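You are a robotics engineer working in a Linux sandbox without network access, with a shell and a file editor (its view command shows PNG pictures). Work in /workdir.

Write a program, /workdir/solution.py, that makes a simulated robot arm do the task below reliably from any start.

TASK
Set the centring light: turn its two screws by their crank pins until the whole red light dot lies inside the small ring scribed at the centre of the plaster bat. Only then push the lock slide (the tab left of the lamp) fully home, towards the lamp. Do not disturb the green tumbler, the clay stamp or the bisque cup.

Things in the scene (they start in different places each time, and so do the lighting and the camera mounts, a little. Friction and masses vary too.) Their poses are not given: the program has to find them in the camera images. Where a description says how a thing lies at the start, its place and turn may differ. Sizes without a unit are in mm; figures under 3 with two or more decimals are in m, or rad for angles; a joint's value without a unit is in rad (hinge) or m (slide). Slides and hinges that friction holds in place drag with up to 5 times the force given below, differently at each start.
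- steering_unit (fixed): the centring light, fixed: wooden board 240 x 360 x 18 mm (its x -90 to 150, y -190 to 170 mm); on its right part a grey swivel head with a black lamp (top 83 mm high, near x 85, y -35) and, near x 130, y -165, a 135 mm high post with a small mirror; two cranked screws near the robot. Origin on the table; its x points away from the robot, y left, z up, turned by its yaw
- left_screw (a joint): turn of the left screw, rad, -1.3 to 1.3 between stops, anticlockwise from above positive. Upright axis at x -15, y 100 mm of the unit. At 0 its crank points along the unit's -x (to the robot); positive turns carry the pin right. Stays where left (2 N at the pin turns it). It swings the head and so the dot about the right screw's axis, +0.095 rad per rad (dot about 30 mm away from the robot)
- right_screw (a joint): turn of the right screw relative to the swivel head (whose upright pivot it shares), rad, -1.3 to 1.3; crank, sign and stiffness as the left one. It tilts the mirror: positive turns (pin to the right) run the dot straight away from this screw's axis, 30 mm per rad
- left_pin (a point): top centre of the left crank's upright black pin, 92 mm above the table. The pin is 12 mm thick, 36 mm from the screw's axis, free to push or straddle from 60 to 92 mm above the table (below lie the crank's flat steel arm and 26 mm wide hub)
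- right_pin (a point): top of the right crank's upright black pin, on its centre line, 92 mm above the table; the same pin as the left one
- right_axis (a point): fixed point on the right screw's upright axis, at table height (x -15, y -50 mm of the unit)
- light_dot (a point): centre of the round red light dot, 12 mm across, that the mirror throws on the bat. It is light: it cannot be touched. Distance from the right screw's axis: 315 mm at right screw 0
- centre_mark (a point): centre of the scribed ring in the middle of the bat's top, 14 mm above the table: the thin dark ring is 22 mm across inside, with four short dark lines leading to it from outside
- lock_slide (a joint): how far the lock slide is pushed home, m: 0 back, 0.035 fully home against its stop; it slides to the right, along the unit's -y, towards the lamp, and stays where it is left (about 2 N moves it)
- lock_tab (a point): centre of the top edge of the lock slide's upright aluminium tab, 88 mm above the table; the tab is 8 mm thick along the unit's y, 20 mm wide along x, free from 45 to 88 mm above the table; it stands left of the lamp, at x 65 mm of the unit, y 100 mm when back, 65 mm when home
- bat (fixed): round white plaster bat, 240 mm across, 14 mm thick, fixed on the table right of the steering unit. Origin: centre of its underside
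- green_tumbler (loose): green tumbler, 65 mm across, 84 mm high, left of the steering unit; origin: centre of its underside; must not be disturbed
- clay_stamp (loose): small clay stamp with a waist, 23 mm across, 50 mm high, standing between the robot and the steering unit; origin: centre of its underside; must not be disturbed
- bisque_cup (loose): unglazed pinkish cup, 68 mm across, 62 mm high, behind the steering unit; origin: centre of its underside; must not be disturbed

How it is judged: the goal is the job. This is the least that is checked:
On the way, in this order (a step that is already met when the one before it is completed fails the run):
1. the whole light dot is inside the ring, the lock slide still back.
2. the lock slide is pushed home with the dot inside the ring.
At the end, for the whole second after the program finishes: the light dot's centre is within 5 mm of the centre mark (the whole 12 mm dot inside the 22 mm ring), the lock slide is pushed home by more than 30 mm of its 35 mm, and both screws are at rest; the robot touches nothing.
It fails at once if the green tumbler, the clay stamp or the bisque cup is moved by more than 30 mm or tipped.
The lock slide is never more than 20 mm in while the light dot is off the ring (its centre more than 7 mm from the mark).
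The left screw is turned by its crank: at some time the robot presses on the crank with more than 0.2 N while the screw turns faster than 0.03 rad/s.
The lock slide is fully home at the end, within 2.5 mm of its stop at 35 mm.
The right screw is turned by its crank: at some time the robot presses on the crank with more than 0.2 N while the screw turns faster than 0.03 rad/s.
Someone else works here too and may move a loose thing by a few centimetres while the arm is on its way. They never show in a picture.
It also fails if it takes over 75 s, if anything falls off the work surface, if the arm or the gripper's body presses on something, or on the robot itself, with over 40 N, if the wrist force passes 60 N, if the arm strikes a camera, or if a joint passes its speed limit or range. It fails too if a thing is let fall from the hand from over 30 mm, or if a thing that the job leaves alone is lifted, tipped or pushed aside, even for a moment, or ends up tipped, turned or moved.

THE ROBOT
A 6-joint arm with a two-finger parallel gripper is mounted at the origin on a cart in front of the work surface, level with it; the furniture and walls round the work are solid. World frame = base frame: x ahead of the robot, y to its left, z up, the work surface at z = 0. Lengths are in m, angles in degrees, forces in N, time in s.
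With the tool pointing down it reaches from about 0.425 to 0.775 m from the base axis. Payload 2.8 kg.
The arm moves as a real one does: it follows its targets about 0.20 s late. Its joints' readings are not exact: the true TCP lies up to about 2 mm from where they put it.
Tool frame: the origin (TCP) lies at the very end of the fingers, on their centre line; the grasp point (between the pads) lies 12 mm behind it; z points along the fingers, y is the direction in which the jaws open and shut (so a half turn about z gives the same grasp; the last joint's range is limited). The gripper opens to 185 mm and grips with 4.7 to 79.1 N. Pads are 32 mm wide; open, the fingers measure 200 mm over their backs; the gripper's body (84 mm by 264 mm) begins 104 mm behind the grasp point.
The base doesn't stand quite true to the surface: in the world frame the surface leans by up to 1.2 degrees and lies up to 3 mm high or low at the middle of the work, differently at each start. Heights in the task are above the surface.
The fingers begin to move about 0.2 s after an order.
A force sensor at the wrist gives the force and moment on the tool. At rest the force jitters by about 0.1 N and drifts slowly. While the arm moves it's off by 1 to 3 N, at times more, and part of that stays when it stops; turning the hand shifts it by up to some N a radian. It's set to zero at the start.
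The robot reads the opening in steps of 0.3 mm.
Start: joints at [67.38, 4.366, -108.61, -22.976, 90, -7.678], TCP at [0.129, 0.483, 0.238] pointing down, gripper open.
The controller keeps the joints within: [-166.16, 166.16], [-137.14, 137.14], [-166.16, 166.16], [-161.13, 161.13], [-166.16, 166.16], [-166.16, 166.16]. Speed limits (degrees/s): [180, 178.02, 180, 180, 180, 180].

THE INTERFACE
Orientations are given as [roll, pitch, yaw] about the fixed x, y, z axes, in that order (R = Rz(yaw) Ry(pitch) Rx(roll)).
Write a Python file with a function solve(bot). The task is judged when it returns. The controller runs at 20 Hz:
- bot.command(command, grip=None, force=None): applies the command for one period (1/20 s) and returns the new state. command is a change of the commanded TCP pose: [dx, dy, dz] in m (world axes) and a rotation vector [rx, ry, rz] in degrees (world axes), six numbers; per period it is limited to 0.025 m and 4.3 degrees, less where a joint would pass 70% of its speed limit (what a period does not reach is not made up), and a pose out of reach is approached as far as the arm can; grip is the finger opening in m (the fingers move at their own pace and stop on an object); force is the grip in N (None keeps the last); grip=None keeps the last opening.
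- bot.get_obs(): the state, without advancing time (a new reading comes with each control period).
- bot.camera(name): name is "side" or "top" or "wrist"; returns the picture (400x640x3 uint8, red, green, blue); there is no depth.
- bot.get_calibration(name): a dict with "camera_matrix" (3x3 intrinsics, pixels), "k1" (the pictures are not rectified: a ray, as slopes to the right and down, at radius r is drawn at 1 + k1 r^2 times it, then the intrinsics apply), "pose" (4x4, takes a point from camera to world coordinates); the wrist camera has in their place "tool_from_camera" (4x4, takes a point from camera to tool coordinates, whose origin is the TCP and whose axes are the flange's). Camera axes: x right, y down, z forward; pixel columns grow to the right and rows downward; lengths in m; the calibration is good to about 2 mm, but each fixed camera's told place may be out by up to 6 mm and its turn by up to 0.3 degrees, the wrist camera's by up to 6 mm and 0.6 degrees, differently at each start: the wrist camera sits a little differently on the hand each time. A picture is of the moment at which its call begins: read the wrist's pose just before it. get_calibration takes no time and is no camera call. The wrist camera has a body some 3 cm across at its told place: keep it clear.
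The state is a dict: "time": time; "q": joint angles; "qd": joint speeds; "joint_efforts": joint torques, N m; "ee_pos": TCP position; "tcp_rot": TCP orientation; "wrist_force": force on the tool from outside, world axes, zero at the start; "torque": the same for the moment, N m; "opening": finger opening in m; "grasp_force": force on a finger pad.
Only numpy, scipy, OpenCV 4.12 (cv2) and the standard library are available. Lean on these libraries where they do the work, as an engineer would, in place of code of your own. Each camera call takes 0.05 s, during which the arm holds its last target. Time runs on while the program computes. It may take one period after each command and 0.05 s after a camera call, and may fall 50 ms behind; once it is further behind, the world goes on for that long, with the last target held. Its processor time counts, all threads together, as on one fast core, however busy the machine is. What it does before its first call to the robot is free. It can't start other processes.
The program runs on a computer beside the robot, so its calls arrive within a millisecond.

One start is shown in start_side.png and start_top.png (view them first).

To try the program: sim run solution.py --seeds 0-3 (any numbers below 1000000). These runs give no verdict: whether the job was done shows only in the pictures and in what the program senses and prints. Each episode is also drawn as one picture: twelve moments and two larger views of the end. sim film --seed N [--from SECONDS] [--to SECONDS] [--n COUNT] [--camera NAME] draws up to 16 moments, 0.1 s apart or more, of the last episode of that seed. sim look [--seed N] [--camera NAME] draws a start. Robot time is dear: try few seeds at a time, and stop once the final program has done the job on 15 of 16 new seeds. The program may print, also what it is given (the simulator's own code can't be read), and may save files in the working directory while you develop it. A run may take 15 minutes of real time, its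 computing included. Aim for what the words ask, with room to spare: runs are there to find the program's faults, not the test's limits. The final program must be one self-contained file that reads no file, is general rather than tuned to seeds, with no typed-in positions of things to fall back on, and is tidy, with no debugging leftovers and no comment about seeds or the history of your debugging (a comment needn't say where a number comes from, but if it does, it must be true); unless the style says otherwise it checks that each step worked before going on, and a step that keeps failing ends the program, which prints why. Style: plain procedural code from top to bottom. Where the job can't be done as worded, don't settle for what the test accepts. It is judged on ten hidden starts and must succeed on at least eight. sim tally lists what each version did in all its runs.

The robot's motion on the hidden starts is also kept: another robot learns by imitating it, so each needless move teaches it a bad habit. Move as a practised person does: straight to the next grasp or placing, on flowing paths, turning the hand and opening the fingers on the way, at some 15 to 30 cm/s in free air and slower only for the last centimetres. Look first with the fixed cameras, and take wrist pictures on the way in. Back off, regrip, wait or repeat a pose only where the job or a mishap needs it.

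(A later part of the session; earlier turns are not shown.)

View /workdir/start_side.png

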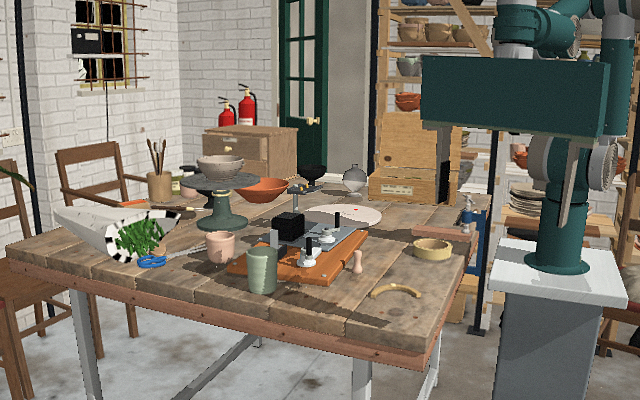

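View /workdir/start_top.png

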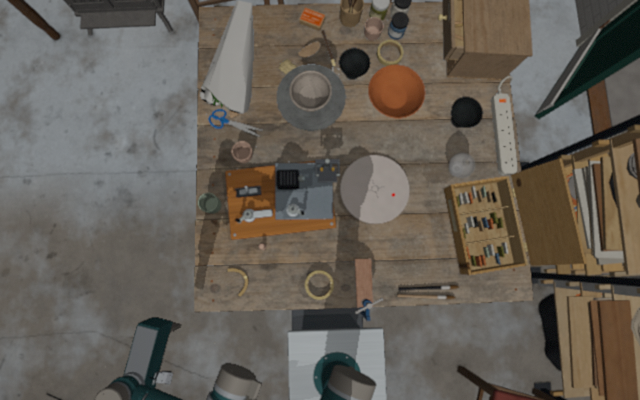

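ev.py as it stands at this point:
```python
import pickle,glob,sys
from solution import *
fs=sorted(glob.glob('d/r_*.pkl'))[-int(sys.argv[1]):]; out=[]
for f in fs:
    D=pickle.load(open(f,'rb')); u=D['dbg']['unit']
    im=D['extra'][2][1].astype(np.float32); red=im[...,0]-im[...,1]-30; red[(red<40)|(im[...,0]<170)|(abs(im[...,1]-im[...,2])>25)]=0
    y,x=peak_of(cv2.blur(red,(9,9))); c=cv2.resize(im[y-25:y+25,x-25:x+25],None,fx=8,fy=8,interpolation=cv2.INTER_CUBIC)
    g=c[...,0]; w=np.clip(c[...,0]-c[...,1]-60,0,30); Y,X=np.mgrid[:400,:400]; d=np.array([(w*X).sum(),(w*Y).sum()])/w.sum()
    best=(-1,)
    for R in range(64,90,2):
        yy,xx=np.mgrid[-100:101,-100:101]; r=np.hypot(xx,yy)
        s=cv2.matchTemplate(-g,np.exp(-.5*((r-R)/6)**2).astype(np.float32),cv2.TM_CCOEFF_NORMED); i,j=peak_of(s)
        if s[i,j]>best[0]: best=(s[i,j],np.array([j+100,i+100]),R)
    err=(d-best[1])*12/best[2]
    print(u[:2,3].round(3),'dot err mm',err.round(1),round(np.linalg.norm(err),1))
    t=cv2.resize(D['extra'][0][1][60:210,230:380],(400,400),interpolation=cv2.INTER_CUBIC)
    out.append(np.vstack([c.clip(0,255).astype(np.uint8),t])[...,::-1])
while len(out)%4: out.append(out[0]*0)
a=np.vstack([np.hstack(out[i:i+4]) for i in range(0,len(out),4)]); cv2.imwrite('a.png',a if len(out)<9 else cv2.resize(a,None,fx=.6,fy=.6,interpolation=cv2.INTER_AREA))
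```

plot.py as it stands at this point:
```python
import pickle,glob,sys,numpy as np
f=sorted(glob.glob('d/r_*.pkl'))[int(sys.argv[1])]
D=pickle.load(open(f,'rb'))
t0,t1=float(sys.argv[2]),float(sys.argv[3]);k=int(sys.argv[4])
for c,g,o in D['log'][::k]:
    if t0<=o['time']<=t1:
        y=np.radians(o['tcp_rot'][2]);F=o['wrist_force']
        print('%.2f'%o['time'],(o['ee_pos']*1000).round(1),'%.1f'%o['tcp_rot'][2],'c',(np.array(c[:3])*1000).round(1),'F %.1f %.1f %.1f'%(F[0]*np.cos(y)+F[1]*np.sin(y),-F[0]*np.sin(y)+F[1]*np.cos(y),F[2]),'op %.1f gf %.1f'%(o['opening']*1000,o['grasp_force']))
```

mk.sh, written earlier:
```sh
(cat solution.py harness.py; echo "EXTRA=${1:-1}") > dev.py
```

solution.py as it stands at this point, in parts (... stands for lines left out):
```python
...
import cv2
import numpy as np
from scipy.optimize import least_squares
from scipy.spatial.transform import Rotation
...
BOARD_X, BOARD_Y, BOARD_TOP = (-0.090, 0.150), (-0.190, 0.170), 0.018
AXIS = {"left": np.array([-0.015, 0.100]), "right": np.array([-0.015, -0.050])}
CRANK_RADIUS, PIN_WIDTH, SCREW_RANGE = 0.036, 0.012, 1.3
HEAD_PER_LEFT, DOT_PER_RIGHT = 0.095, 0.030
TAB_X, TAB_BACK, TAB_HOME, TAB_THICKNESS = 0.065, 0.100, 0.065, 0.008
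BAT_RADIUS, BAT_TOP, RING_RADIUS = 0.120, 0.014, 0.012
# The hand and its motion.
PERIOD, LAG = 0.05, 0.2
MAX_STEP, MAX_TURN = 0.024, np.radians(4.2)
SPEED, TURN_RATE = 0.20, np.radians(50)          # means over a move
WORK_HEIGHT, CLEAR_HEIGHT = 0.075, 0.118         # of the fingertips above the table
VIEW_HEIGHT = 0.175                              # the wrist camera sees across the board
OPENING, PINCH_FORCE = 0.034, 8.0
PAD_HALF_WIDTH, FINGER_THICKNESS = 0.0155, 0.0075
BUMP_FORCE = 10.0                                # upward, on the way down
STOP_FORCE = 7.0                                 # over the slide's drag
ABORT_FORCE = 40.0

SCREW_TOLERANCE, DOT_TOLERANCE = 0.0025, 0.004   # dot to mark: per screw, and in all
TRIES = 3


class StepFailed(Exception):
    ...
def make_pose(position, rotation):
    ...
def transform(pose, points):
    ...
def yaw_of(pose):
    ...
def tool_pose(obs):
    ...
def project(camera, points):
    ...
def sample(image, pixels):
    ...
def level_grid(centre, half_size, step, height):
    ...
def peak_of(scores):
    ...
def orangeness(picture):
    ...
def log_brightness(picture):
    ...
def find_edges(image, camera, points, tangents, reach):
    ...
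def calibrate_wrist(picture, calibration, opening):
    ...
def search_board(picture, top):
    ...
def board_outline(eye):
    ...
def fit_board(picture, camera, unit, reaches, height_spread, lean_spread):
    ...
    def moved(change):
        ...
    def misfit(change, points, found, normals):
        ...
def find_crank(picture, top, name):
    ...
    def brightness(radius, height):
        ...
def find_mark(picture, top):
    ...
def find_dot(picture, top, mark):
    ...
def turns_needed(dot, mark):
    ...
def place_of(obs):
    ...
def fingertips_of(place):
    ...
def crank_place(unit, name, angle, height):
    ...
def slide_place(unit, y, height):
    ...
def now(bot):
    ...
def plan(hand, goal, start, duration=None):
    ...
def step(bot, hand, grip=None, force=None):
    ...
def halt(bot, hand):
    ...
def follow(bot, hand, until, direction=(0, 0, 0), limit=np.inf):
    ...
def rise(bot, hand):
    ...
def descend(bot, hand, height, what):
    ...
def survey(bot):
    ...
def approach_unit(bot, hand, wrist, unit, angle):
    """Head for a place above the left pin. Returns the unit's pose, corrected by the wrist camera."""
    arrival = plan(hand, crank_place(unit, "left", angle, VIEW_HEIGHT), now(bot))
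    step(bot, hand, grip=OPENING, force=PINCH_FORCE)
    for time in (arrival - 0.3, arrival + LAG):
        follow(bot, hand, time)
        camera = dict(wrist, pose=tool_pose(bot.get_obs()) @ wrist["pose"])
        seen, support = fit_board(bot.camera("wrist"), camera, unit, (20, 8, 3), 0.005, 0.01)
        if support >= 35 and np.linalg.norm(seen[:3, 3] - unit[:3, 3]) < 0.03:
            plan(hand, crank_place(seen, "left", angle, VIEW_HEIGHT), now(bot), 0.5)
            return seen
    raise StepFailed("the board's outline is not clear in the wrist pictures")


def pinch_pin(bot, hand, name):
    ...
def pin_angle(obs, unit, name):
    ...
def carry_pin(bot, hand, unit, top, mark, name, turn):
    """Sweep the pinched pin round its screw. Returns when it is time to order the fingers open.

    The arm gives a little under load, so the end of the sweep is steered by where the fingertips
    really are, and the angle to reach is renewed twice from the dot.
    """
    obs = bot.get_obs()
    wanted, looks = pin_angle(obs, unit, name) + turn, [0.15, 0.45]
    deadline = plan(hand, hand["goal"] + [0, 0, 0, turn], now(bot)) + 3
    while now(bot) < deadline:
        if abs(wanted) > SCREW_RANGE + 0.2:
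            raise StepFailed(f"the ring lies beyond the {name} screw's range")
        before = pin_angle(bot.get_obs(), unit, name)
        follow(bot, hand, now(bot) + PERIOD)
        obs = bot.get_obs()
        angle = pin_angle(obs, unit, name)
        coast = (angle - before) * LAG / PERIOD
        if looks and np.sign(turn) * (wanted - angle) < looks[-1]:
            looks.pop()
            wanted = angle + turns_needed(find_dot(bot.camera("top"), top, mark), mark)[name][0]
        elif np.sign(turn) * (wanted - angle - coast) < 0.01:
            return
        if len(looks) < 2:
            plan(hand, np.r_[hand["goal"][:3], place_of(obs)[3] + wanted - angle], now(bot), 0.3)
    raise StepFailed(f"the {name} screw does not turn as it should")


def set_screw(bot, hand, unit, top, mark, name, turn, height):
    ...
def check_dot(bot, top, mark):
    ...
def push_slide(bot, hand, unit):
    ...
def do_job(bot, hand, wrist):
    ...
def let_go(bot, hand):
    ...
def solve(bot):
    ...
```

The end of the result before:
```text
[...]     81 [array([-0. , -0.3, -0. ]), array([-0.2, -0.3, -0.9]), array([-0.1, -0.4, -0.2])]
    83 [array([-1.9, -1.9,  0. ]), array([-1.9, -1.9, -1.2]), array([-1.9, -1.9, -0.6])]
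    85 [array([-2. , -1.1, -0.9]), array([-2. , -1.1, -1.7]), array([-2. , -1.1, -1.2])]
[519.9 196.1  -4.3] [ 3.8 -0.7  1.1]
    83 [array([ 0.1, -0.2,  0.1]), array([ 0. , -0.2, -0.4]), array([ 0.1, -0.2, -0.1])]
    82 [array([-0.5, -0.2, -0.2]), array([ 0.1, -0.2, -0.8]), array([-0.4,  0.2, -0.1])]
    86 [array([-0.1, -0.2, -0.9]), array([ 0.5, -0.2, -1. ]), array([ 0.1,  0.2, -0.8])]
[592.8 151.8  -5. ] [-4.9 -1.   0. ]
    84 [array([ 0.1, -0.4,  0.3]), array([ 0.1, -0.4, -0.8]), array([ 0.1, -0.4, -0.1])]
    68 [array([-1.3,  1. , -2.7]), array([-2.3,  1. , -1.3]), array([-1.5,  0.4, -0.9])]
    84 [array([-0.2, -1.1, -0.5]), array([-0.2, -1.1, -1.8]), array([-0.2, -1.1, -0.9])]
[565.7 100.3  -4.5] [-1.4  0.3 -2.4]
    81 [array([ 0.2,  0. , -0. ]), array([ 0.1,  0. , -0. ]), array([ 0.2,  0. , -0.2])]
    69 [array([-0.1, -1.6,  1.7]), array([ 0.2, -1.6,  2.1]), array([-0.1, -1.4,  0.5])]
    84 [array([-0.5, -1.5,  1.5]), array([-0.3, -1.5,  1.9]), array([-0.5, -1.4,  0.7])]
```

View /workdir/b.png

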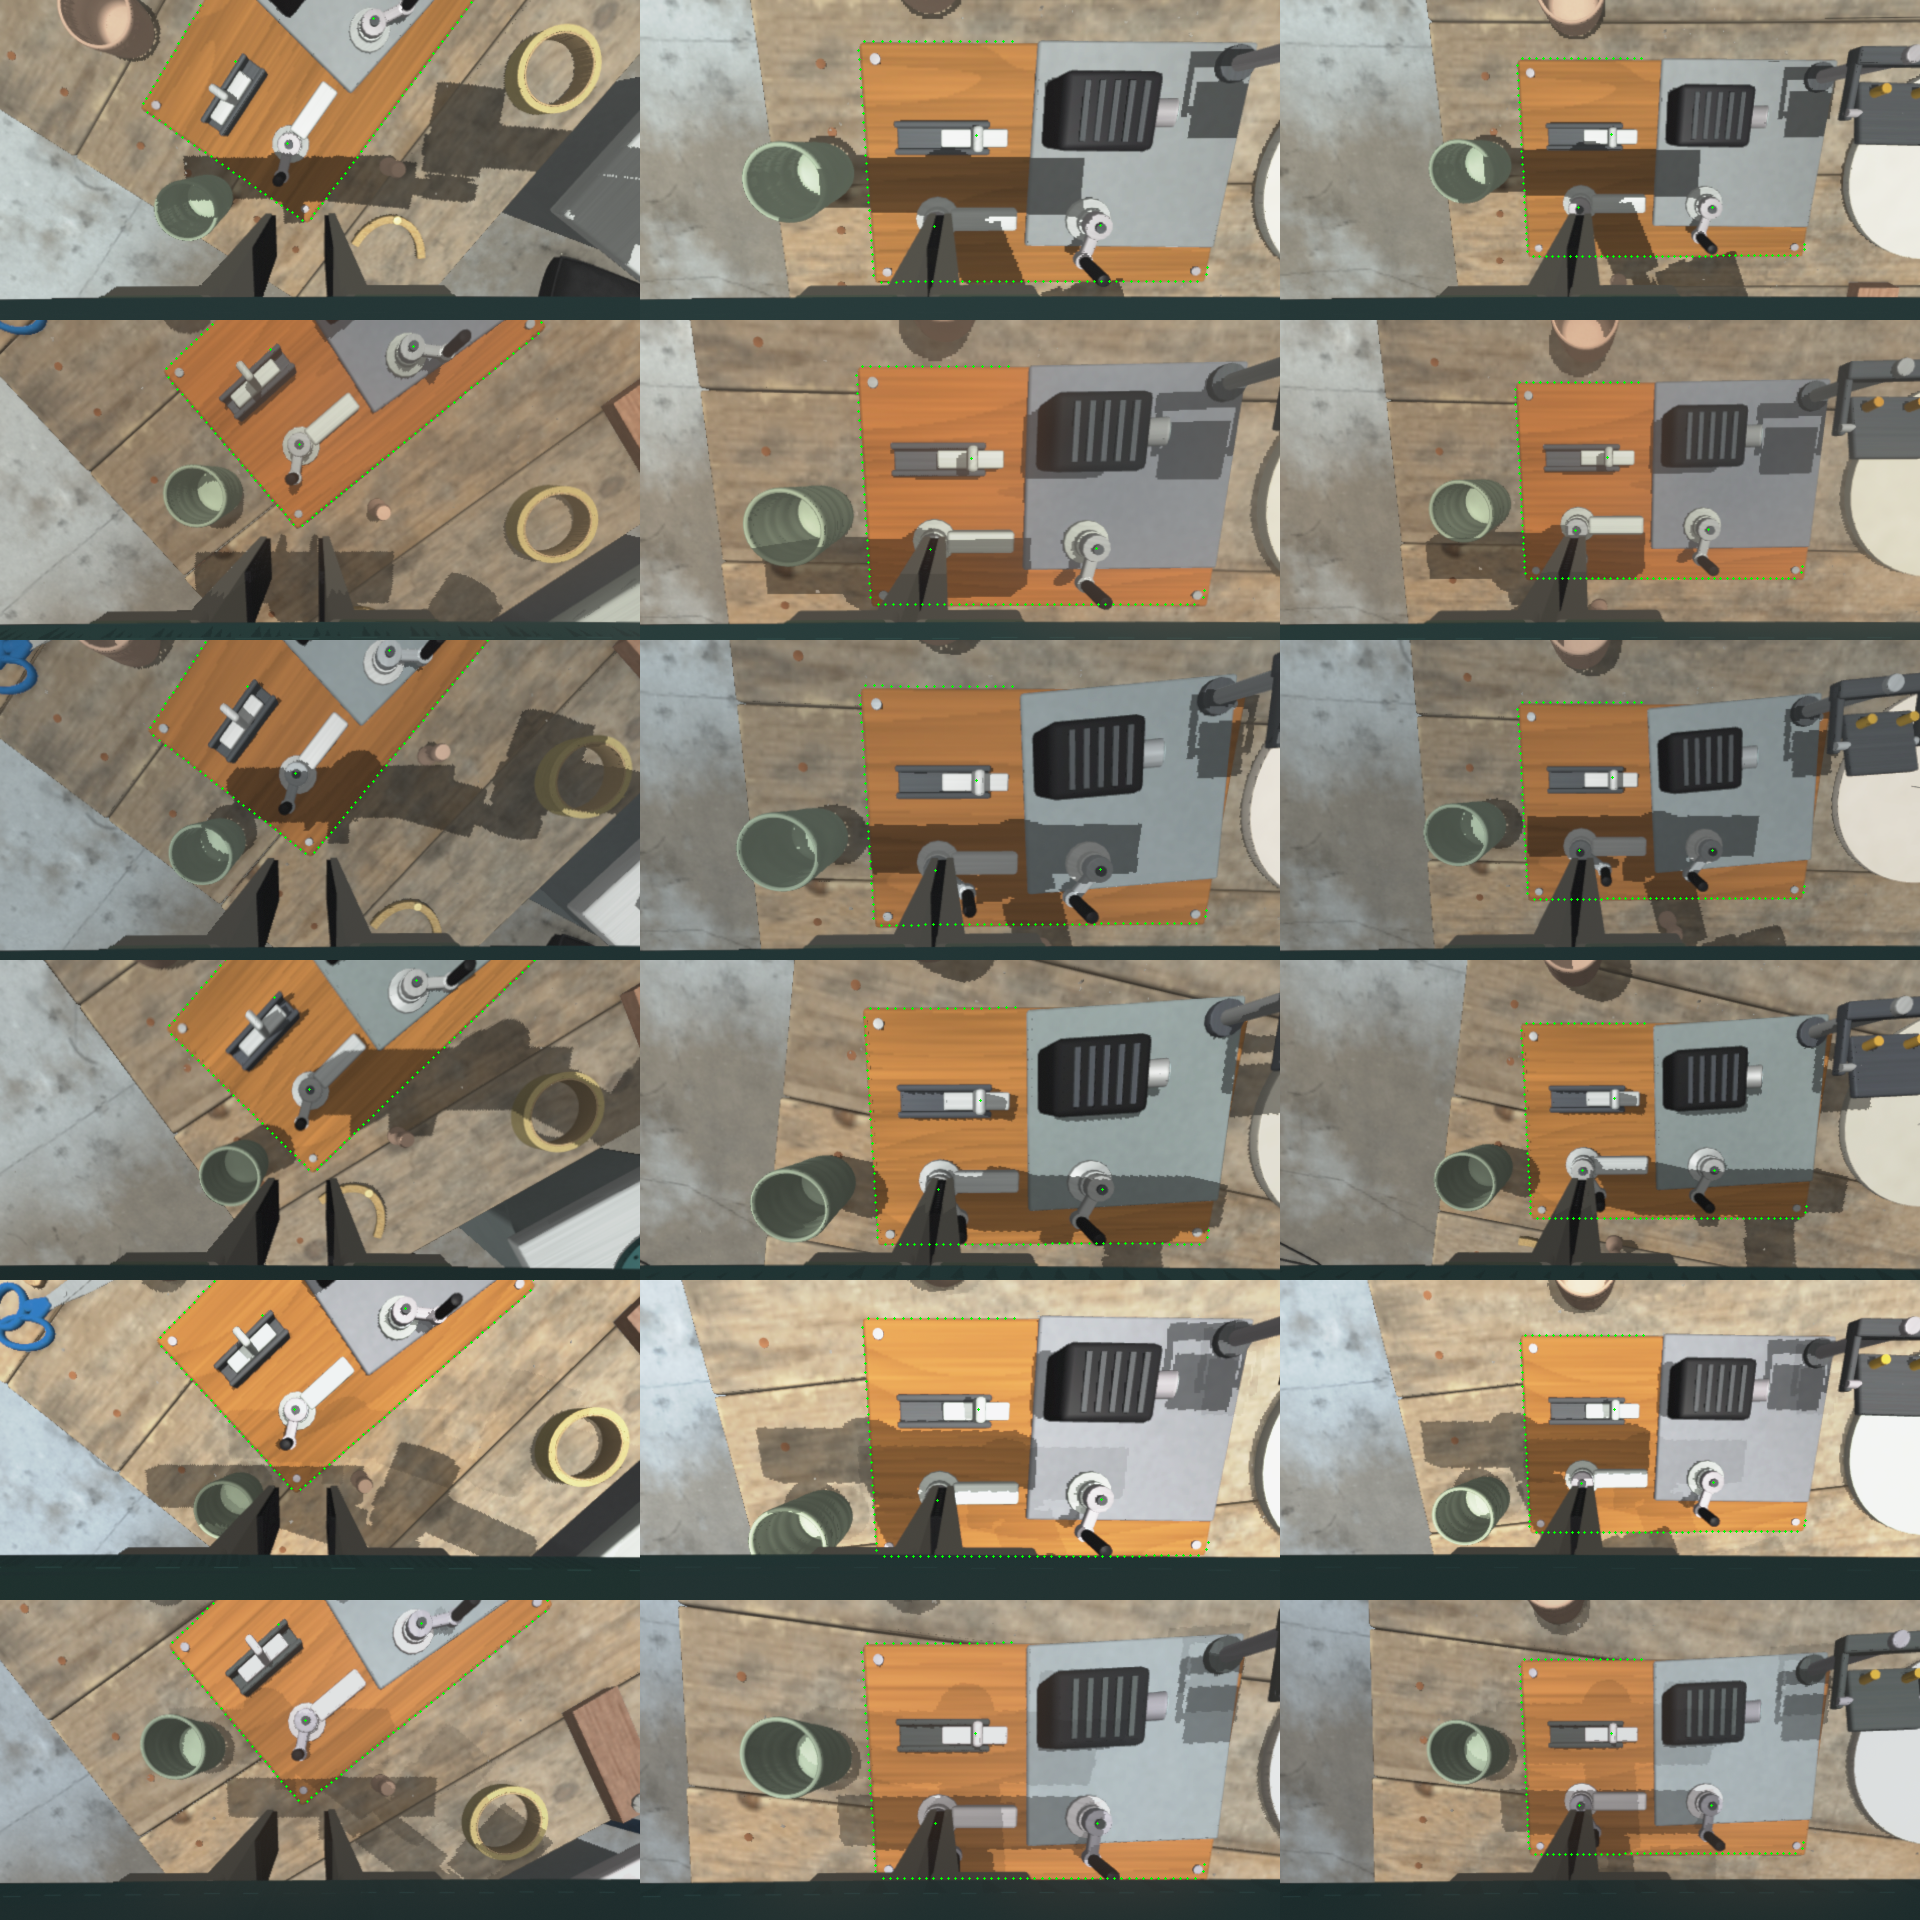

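```bash
cd /workdir; python3 - <<'E'
s=open('solution.py').read()
def rep(a,b):
    global s
    assert a in s,a
    s=s.replace(a,b)
rep("PAD_HALF_WIDTH, FINGER_THICKNESS = 0.0155, 0.0075\n","PAD_HALF_WIDTH, FINGER_THICKNESS = 0.0155, 0.007\nHEIGHT_BIAS = 0.006                              # the wrist fit reads this low, as measured by touch\nCOAST_TIME = 0.13                                # a slowing pin goes on this long after \"open\"\n")
rep("* LAG / PERIOD","* COAST_TIME / PERIOD")
rep("[0.15, 0.45]","[0.18, 0.5]")
rep("""            plan(hand, crank_place(seen""","""            seen[2, 3] += HEIGHT_BIAS
            plan(hand, crank_place(seen""")
open('solution.py','w').write(s)
E
sh mk.sh 1; sim run dev.py --seeds 100-107 | grep -v -e drawn -e printed; python3 ev.py 8; python3 plot.py -1 2 14 2
```

View /workdir/a.png

```text
seed 100: ran (18.47 s, 0.07 s of it while the program computed)
  peaks (forces smoothed over 0.04 s; joint_speed as a share of its limit): {'wrist_N': 16.81, 'joint_speed': 0.46}
    wristfit 83 [ 2.5  5.8 -5.9] [ 0.32  1.11 -1.07] unit [0.488 0.122] 20
    halt at [66.5 81.5 74.4]
    Locked, with the dot 0.5 mm from the mark.
    end 13.22 1.78/-1.49 0.53/-1.49 0.18/-1.49 0.01/-1.47 0.01/-1.47 0.01/-0.58 0.00/-0.15 0.01/0.01
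seed 101: ran (18.37 s, 0.07 s of it while the program computed)
  peaks (forces smoothed over 0.04 s; joint_speed as a share of its limit): {'wrist_N': 16.11, 'joint_speed': 0.46}
    wristfit 84 [ -0.4   3.5 -10.1] [-0.31 -0.24 -0.05] unit [0.499 0.143] 3
    halt at [63.5 74.7 74.3]
    Locked, with the dot 1.1 mm from the mark.
    end 13.12 1.23/-1.71 0.52/-1.71 0.12/-1.71 -0.03/-1.71 -0.03/-1.71 -0.04/-0.27 -0.03/-0.16 -0.04/0.01
seed 102: ran (17.65 s, 0.05 s of it while the program computed)
  peaks (forces smoothed over 0.04 s; joint_speed as a share of its limit): {'wrist_N': 15.76, 'joint_speed': 0.45}
    wristfit 79 [-5.5 -3.9 -6. ] [ 0.25 -0.04  0.07] unit [0.507 0.16 ] 1
    halt at [64.9 75.3 75.9]
    Locked, with the dot 0.1 mm from the mark.
    end 12.40 1.41/-0.99 0.40/-0.99 0.13/-0.99 0.01/-1.00 0.01/-1.00 0.01/-0.48 0.01/-0.17 0.00/-0.00
seed 103: ran (18.12 s, 0.07 s of it while the program computed)
  peaks (forces smoothed over 0.04 s; joint_speed as a share of its limit): {'wrist_N': 20.92, 'joint_speed': 0.45}
    wristfit 78 [-1.8 -9.4 -8.1] [-0.    0.02 -0.5 ] unit [0.572 0.147] 4
    halt at [63.4 76.  73.7]
    Locked, with the dot 0.6 mm from the mark.
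    end 12.87 1.85/-0.48 0.39/-0.47 0.17/-0.48 0.02/-0.48 0.02/-0.48 0.01/-0.42 0.00/-0.17 0.01/0.02
seed 104: ran (18.05 s, 0.05 s of it while the program computed)
  peaks (forces smoothed over 0.04 s; joint_speed as a share of its limit): {'wrist_N': 15.23, 'joint_speed': 0.46}
    wristfit 81 [ 6.8 -0.3 -4.8] [ 0.07  0.18 -0.25] unit [0.523 0.1  ] 10
    halt at [64.4 75.6 74.7]
    Locked, with the dot 0.4 mm from the mark.
    end 12.80 1.23/-1.47 0.53/-1.48 0.18/-1.47 0.00/-1.46 0.00/-1.46 0.01/-0.42 0.01/-0.16 0.01/-0.01
seed 105: ran (18.0 s, 0.05 s of it while the program computed)
  peaks (forces smoothed over 0.04 s; joint_speed as a share of its limit): {'wrist_N': 22.31, 'joint_speed': 0.47}
    wristfit 84 [-3.4 -8.  -3.7] [-0.39  0.34  0.46] unit [0.566 0.152] -9
    halt at [63.3 74.3 74.5]
    Locked, with the dot 1.2 mm from the mark.
    end 12.75 1.09/-1.01 0.48/-1.00 0.12/-0.99 -0.04/-1.00 -0.04/-1.00 -0.03/-0.42 -0.03/-0.17 -0.04/0.02
seed 106: ran (18.55 s, 0.05 s of it while the program computed)
  peaks (forces smoothed over 0.04 s; joint_speed as a share of its limit): {'wrist_N': 20.52, 'joint_speed': 0.46}
    wristfit 82 [ 2.3  5.2 -2.2] [ 0.22 -0.11 -0.26] unit [0.586 0.154] 4
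    halt at [63.2 75.4 73.3]
    Locked, with the dot 1.0 mm from the mark.
    end 13.30 2.06/-0.62 0.33/-0.61 0.16/-0.61 -0.02/-0.60 -0.02/-0.60 -0.01/-0.42 -0.02/-0.16 -0.02/0.02
seed 107: ran (18.2 s, 0.05 s of it while the program computed)
  peaks (forces smoothed over 0.04 s; joint_speed as a share of its limit): {'wrist_N': 15.67, 'joint_speed': 0.44}
    wristfit 84 [ 1.8  7.8 -6.7] [-0.27  0.1   0.04] unit [0.613 0.152] 6
    halt at [64.9 75.1 75.7]
    Locked, with the dot 1.7 mm from the mark.
    end 12.95 1.37/-1.01 0.49/-1.01 0.12/-1.00 -0.03/-1.02 -0.03/-1.02 -0.03/-0.30 -0.04/-0.14 -0.04/0.04
8 run
[0.507 0.16 ] dot err mm [0.1 0.2] 0.2
[0.572 0.147] dot err mm [0.1 0.4] 0.4
[0.499 0.143] dot err mm [-0.4 -1.3] 1.4
[0.523 0.1  ] dot err mm [-0.6  0.8] 1.0
[0.488 0.122] dot err mm [-0.8 -0.4] 0.9
[0.586 0.154] dot err mm [-0.6 -0.6] 0.8
[0.566 0.152] dot err mm [-0.4 -1.2] 1.3
[0.613 0.152] dot err mm [-1.6 -0.7] 1.8
2.00 [381.2 347.  198.9] -5.0 c [11.7 -4.9 -1.6] F -2.5 -0.6 0.3 op 34.0 gf 0.0
2.10 [405.  336.8 195.7] -11.7 c [11.2 -4.7 -1.5] F -2.8 -1.4 0.8 op 34.0 gf 0.0
2.20 [428.3 326.9 192.6] -18.0 c [10.5 -4.4 -1.4] F -2.6 0.1 0.5 op 34.0 gf 0.0
2.30 [450.9 317.7 189.9] -24.0 c [ 9.7 -4.1 -1.2] F -3.1 0.5 0.8 op 34.0 gf 0.0
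2.40 [473.  309.2 188. ] -29.6 c [ 8.7 -3.7 -1.1] F -2.8 -1.0 -0.5 op 34.0 gf 0.0
2.50 [492.8 301.  185.9] -34.6 c [ 7.5 -3.2 -0.9] F -2.7 -1.2 -0.1 op 34.0 gf 0.0
2.60 [510.3 293.4 183.6] -39.2 c [ 6.2 -2.7 -0.8] F -2.8 -1.3 -1.0 op 34.0 gf 0.0
2.70 [525.6 286.8 181.6] -43.0 c [ 4.8 -2.1 -0.6] F -3.4 -1.3 0.6 op 34.0 gf 0.0
2.85 [543.  279.1 179.4] -47.4 c [ 2.8 -0.5 -2.5] F -1.8 -1.4 0.6 op 34.0 gf 0.0
2.95 [552.1 275.8 177.5] -49.6 c [ 1.3  0.7 -4.9] F -2.4 -1.6 0.8 op 34.0 gf 0.0
3.05 [557.8 274.2 171.2] -51.1 c [ 0.3  1.3 -6.8] F -2.7 -2.0 0.5 op 34.0 gf 0.0
3.15 [562.6 275.4 162.3] -51.9 c [ 0.2  0.9 -8.1] F -3.6 -2.2 -0.3 op 34.0 gf 0.0
3.25 [567.3 277.1 151.9] -52.3 c [ 0.   0.2 -8.4] F -3.5 -1.4 0.6 op 34.0 gf 0.0
3.35 [568.5 277.5 136.7] -52.5 c [ 0.   0.  -7.8] F -3.4 -1.2 0.6 op 34.0 gf 0.0
3.45 [568.8 277.6 120.3] -52.6 c [ 0.   0.  -6.5] F -3.1 -1.3 -0.7 op 34.0 gf 0.0
3.55 [568.7 277.6 104.9] -52.6 c [ 0.   0.  -4.3] F -3.0 -1.6 -0.5 op 34.0 gf 0.0
3.65 [568.4 277.5  91.9] -52.6 c [ 0.   0.  -1.8] F -2.9 -1.1 -0.7 op 34.0 gf 0.0
3.75 [567.9 277.6  82.7] -52.6 c [0. 0. 0.] F -3.2 -0.7 -0.2 op 34.0 gf 0.0
3.85 [567.  278.2  77.8] -52.5 c [0. 0. 0.] F -3.1 -1.5 -0.3 op 30.0 gf 0.0
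3.95 [566.6 279.1  76.5] -52.4 c [0. 0. 0.] F -3.0 -1.3 -0.1 op 13.7 gf 0.0
4.05 [566.7 279.4  76.3] -52.4 c [-0.1 -0.1  0. ] F -0.8 -4.2 3.4 op 11.9 gf 7.8
4.15 [566.7 279.4  76.2] -52.4 c [-0.5 -0.4  0. ] F -0.4 -4.2 4.8 op 11.9 gf 8.0
4.25 [566.6 279.5  76.2] -51.6 c [-0.8 -0.7  0. ] F -1.0 -2.3 8.3 op 11.9 gf 8.0
4.35 [566.3 279.4  75.9] -49.6 c [-1.  -1.1  0. ] F -1.6 -1.0 13.2 op 11.9 gf 8.0
4.45 [565.1 278.9  75.6] -46.3 c [-1.2 -1.4  0. ] F 1.9 -0.5 13.1 op 11.9 gf 8.0
4.55 [563.  277.3  75.5] -41.7 c [-1.2 -1.8  0. ] F 5.2 -0.6 10.8 op 11.9 gf 8.0
4.65 [560.6 275.1  75.5] -36.1 c [-1.  -2.1  0. ] F 3.9 0.0 12.1 op 11.9 gf 8.0
4.75 [558.1 272.2  75.5] -29.5 c [-0.7 -2.3  0. ] F 0.1 0.2 12.0 op 11.9 gf 8.0
4.85 [555.7 268.9  75.5] -22.3 c [-0.4 -2.4  0. ] F -2.6 0.9 14.0 op 11.9 gf 8.0
4.95 [553.7 265.1  75.3] -14.7 c [-0.1 -2.4  0. ] F -3.5 1.7 14.2 op 11.9 gf 8.0
5.05 [552.2 261.1  75.2] -7.0 c [ 0.2 -2.2  0. ] F -6.0 2.6 14.3 op 11.9 gf 8.0
5.15 [551.3 256.9  74.7] 0.4 c [ 0.4 -1.9  0. ] F -7.3 3.7 14.2 op 11.9 gf 8.0
5.25 [550.9 252.7  74.3] 7.3 c [ 0.5 -1.5  0. ] F -7.7 4.2 14.3 op 11.9 gf 8.0
5.40 [551.2 247.4  73.6] 15.5 c [ 0.9 -2.   0. ] F -7.8 4.4 12.9 op 11.9 gf 8.0
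5.50 [551.9 244.1  73.2] 21.1 c [ 1.  -1.6  0. ] F -9.4 4.4 12.8 op 11.9 gf 8.0
5.60 [553.1 240.4  72.9] 27.0 c [ 0.2 -0.3  0. ] F -11.7 5.8 10.7 op 11.9 gf 8.0
5.75 [554.7 236.6  72.9] 32.8 c [-0.1  0.1  0. ] F -11.9 5.2 9.0 op 11.9 gf 8.0
5.85 [555.1 235.8  72.8] 34.2 c [-0.1  0.2  0. ] F -11.1 5.7 8.5 op 11.9 gf 8.0
5.95 [555.3 235.5  72.9] 34.4 c [-0.   0.   3.7] F 0.0 0.4 0.3 op 15.9 gf 0.0
6.05 [554.8 234.5  73.4] 34.3 c [0. 0. 7.] F -0.8 0.5 -0.9 op 30.3 gf 0.0
6.20 [554.4 232.3  84.1] 34.0 c [ 0.5 -3.3  5.7] F -1.1 -0.0 -1.5 op 33.7 gf 0.0
6.30 [556.2 230.4  97.9] 34.1 c [ 1.2 -7.4  1.3] F -1.4 1.5 0.3 op 34.0 gf 0.0
6.40 [558.7 223.9 109.9] 35.6 c [  1.8 -10.7   0. ] F -0.9 1.5 1.6 op 34.0 gf 0.0
6.50 [562.9 210.9 116.7] 38.2 c [  2.3 -12.7   0.1] F -0.3 1.5 0.6 op 34.0 gf 0.0
6.60 [567.9 191.6 119.8] 41.8 c [  2.5 -13.4   0.1] F 0.8 0.6 0.7 op 34.0 gf 0.0
6.70 [571.5 167.7 119.7] 46.2 c [  2.5 -12.6   0.1] F -0.2 0.8 -0.6 op 34.0 gf 0.0
6.80 [575.7 142.4 119.4] 50.9 c [  2.1 -10.4   0. ] F 0.1 -0.1 0.7 op 34.0 gf 0.0
6.90 [580.3 118.2 119.5] 55.3 c [ 1.5 -7.2 -0.7] F -0.5 -1.1 0.0 op 34.0 gf 0.0
7.00 [584.1  97.7 119.6] 59.1 c [ 0.7 -3.2 -3.4] F -1.3 -0.2 -0.1 op 34.0 gf 0.0
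7.10 [587.7  83.  119.7] 61.8 c [ 0.  -0.  -5.1] F 0.1 -0.3 0.8 op 34.0 gf 0.0
7.20 [589.9  75.1 114.9] 63.3 c [ 0.   0.  -5.5] F -0.4 0.0 0.3 op 34.0 gf 0.0
7.30 [589.8  71.9 104.6] 64.0 c [ 0.   0.  -4.5] F -0.2 -0.1 0.5 op 34.0 gf 0.0
7.40 [588.7  70.9  92.7] 64.4 c [ 0.   0.  -2.2] F -0.4 0.2 -0.6 op 34.0 gf 0.0
7.50 [588.1  70.5  83.4] 64.5 c [ 0.  0. -0.] F -0.2 -0.2 -0.4 op 34.0 gf 0.0
7.60 [587.7  70.2  78.2] 64.6 c [0. 0. 0.] F -0.2 0.1 -0.4 op 30.0 gf 0.0
7.70 [588.5  69.   77. ] 64.5 c [0. 0. 0.] F -2.8 -3.1 0.9 op 13.7 gf 1.8
7.80 [588.7  68.6  76.9] 64.5 c [-0.1  0.1  0. ] F -2.7 1.4 5.3 op 11.9 gf 8.1
7.90 [588.8  68.6  76.9] 64.5 c [-0.7  0.4  0. ] F -3.0 1.3 6.6 op 11.9 gf 8.0
8.00 [588.7  68.6  76.9] 63.5 c [-1.2  0.7  0. ] F -2.0 -0.5 8.0 op 11.9 gf 8.0
8.10 [588.2  68.7  76.4] 60.8 c [-1.5  1.1  0. ] F -0.1 -0.6 12.7 op 11.9 gf 8.0
8.20 [586.7  69.3  76.2] 56.6 c [-1.7  1.5  0. ] F 1.1 -1.4 12.9 op 11.9 gf 8.0
8.30 [584.   70.7  76.2] 50.9 c [-1.6  1.9  0. ] F -1.1 -1.3 13.8 op 11.9 gf 8.0
8.40 [580.8  73.   76.1] 44.2 c [-1.3  2.1  0. ] F -4.9 -2.9 14.2 op 11.9 gf 8.0
8.50 [577.6  75.9  75.8] 36.8 c [-1.   2.1  0. ] F -6.0 -3.4 14.0 op 11.9 gf 8.0
8.60 [574.6  79.5  75.4] 29.4 c [-0.6  1.9  0. ] F -7.4 -3.7 13.3 op 11.9 gf 8.0
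8.75 [571.4  85.2  74.8] 19.4 c [-0.5  2.6  0. ] F -7.7 -3.2 13.3 op 11.9 gf 8.0
8.90 [569.6  89.7  74.5] 12.3 c [-0.  0.  0.] F -7.9 -3.2 13.2 op 11.9 gf 8.0
9.00 [569.2  91.4  74.4] 9.9 c [ 0.  -0.1  0. ] F -7.9 -3.1 12.6 op 11.9 gf 8.0
9.10 [569.1  91.9  74.4] 9.1 c [-0.   0.   1.3] F -7.6 -3.3 12.4 op 11.9 gf 8.0
9.20 [568.6  92.7  74.2] 8.9 c [0.  0.  5.7] F -1.9 0.2 -0.4 op 23.4 gf 0.0
9.35 [564.7  94.4  79.9] 8.9 c [ 0.4  0.7 14.5] F -2.5 0.6 -1.2 op 33.4 gf 0.0
9.45 [565.3  95.5  90.9] 8.9 c [1.9 3.7 3.7] F -1.7 0.0 -0.7 op 34.0 gf 0.0
9.55 [568.3  98.5 104.7] 8.8 c [ 3.4  6.4 -0. ] F -2.5 0.1 0.6 op 34.0 gf 0.0
9.65 [572.7 105.5 113.4] 8.7 c [ 4.6  8.6 -0. ] F -2.2 -0.8 -0.7 op 34.0 gf 0.0
9.75 [579.4 117.1 118.7] 8.5 c [ 5.5 10.3 -0.1] F -1.9 -0.6 0.3 op 34.0 gf 0.0
9.85 [587.9 133.1 120.1] 8.2 c [ 6.  11.4 -0.1] F -2.6 -0.5 -0.4 op 34.0 gf 0.0
9.95 [598.2 152.4 120.2] 8.0 c [ 6.2 11.7 -0.1] F -2.4 -0.2 -0.3 op 34.0 gf 0.0
10.05 [609.7 174.  120.1] 7.7 c [ 5.9 11.2 -0.1] F -1.7 0.0 -0.5 op 34.0 gf 0.0
10.15 [621.8 196.5 120. ] 7.3 c [ 5.3 10.  -0.1] F -1.8 0.1 -0.4 op 34.0 gf 0.0
10.25 [633.5 218.5 119.9] 7.0 c [ 4.3  8.2 -0. ] F -1.6 -0.1 -0.3 op 22.5 gf 0.0
10.40 [648.4 246.9 119.8] 6.7 c [ 5.5 10.3 -0.8] F -1.4 0.6 0.4 op 1.9 gf 0.0
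10.50 [655.2 260.4 119.3] 6.5 c [ 0.9  1.6 -3.4] F -1.7 0.9 0.1 op 0.6 gf 0.0
10.60 [661.2 270.9 117.5] 6.3 c [ 0.   0.  -5.1] F -1.5 0.9 0.3 op 0.6 gf 0.0
10.70 [662.7 275.9 110.2] 6.2 c [ 0.   0.  -5.5] F -2.1 0.4 0.6 op 0.6 gf 0.0
10.80 [664.  277.9 100.6] 6.2 c [ 0.   0.  -4.5] F -2.2 0.3 0.0 op 0.6 gf 0.0
10.90 [666.3 279.1  92.2] 6.1 c [ 0.  -0.3 -2.2] F -1.1 -0.0 1.1 op 0.6 gf 0.0
11.00 [665.5 278.9  82.7] 6.1 c [ 0.2 -1.5  0. ] F -1.3 0.7 -0.5 op 0.6 gf 0.0
11.10 [664.6 278.6  77. ] 6.1 c [ 0.3 -2.5  0. ] F -2.1 0.6 -0.6 op 0.6 gf 0.0
11.20 [664.3 278.   75.4] 6.2 c [ 0.3 -3.2  0. ] F -2.3 0.7 0.1 op 0.6 gf 0.0
11.30 [664.5 273.5  73.4] 6.3 c [ 0.4 -3.6  0. ] F -2.3 0.2 -0.3 op 0.6 gf 0.0
11.40 [664.9 266.4  71.6] 6.2 c [ 0.4 -3.6  0. ] F -1.8 0.5 -0.9 op 0.6 gf 0.0
11.50 [665.6 259.8  72. ] 6.2 c [ 0.3 -3.2  0. ] F -1.7 4.1 -3.0 op 0.6 gf 1.7
11.60 [666.6 252.8  72.8] 6.2 c [ 0.3 -2.5  0. ] F -2.7 3.6 -2.3 op 0.6 gf 1.7
11.70 [667.7 246.2  73.7] 6.2 c [ 0.2 -1.5  0. ] F -3.7 3.3 -2.6 op 0.6 gf 1.7
11.80 [668.5 241.1  74.1] 6.1 c [ 0.1 -0.7  0. ] F -3.3 3.4 -2.6 op 0.6 gf 1.7
11.90 [669.  237.7  74.4] 6.1 c [ 0.1 -0.8  0. ] F -3.4 3.2 -2.2 op 0.6 gf 1.6
12.00 [669.4 235.5  74.5] 6.1 c [ 0.1 -0.8  0. ] F -4.0 3.4 -2.2 op 0.6 gf 1.6
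12.10 [669.4 234.4  74.6] 6.2 c [ 0.1 -0.9  0. ] F -3.0 9.9 -3.6 op 0.6 gf 4.8
12.20 [669.3 234.3  74.6] 6.3 c [-0.7  5.6  0.7] F -0.7 12.5 -5.1 op 0.6 gf 6.0
12.30 [669.2 234.3  74.6] 6.3 c [-0.1  1.1 -0.1] F 0.3 12.5 -6.5 op 0.6 gf 5.9
12.40 [669.2 234.3  74.6] 6.3 c [-0.1  1.5  3.5] F 0.4 11.5 -6.4 op 0.6 gf 5.5
12.50 [668.7 234.7  75.1] 6.2 c [-0.   0.4  7. ] F 0.1 4.9 -4.0 op 0.6 gf 2.3
12.60 [668.1 234.7  80.7] 6.0 c [0. 0. 7.] F -2.5 0.7 -2.6 op 0.6 gf 0.3
12.70 [669.7 235.8  94.1] 6.0 c [0.  0.  3.7] F -1.4 0.5 -0.6 op 0.6 gf 0.0
12.80 [670.9 237.2 107.7] 6.0 c [0. 0. 0.] F -2.4 -0.2 0.8 op 0.6 gf 0.0
12.90 [670.8 238.4 115.2] 6.0 c [0. 0. 0.] F -2.0 0.1 1.0 op 0.6 gf 0.0
```

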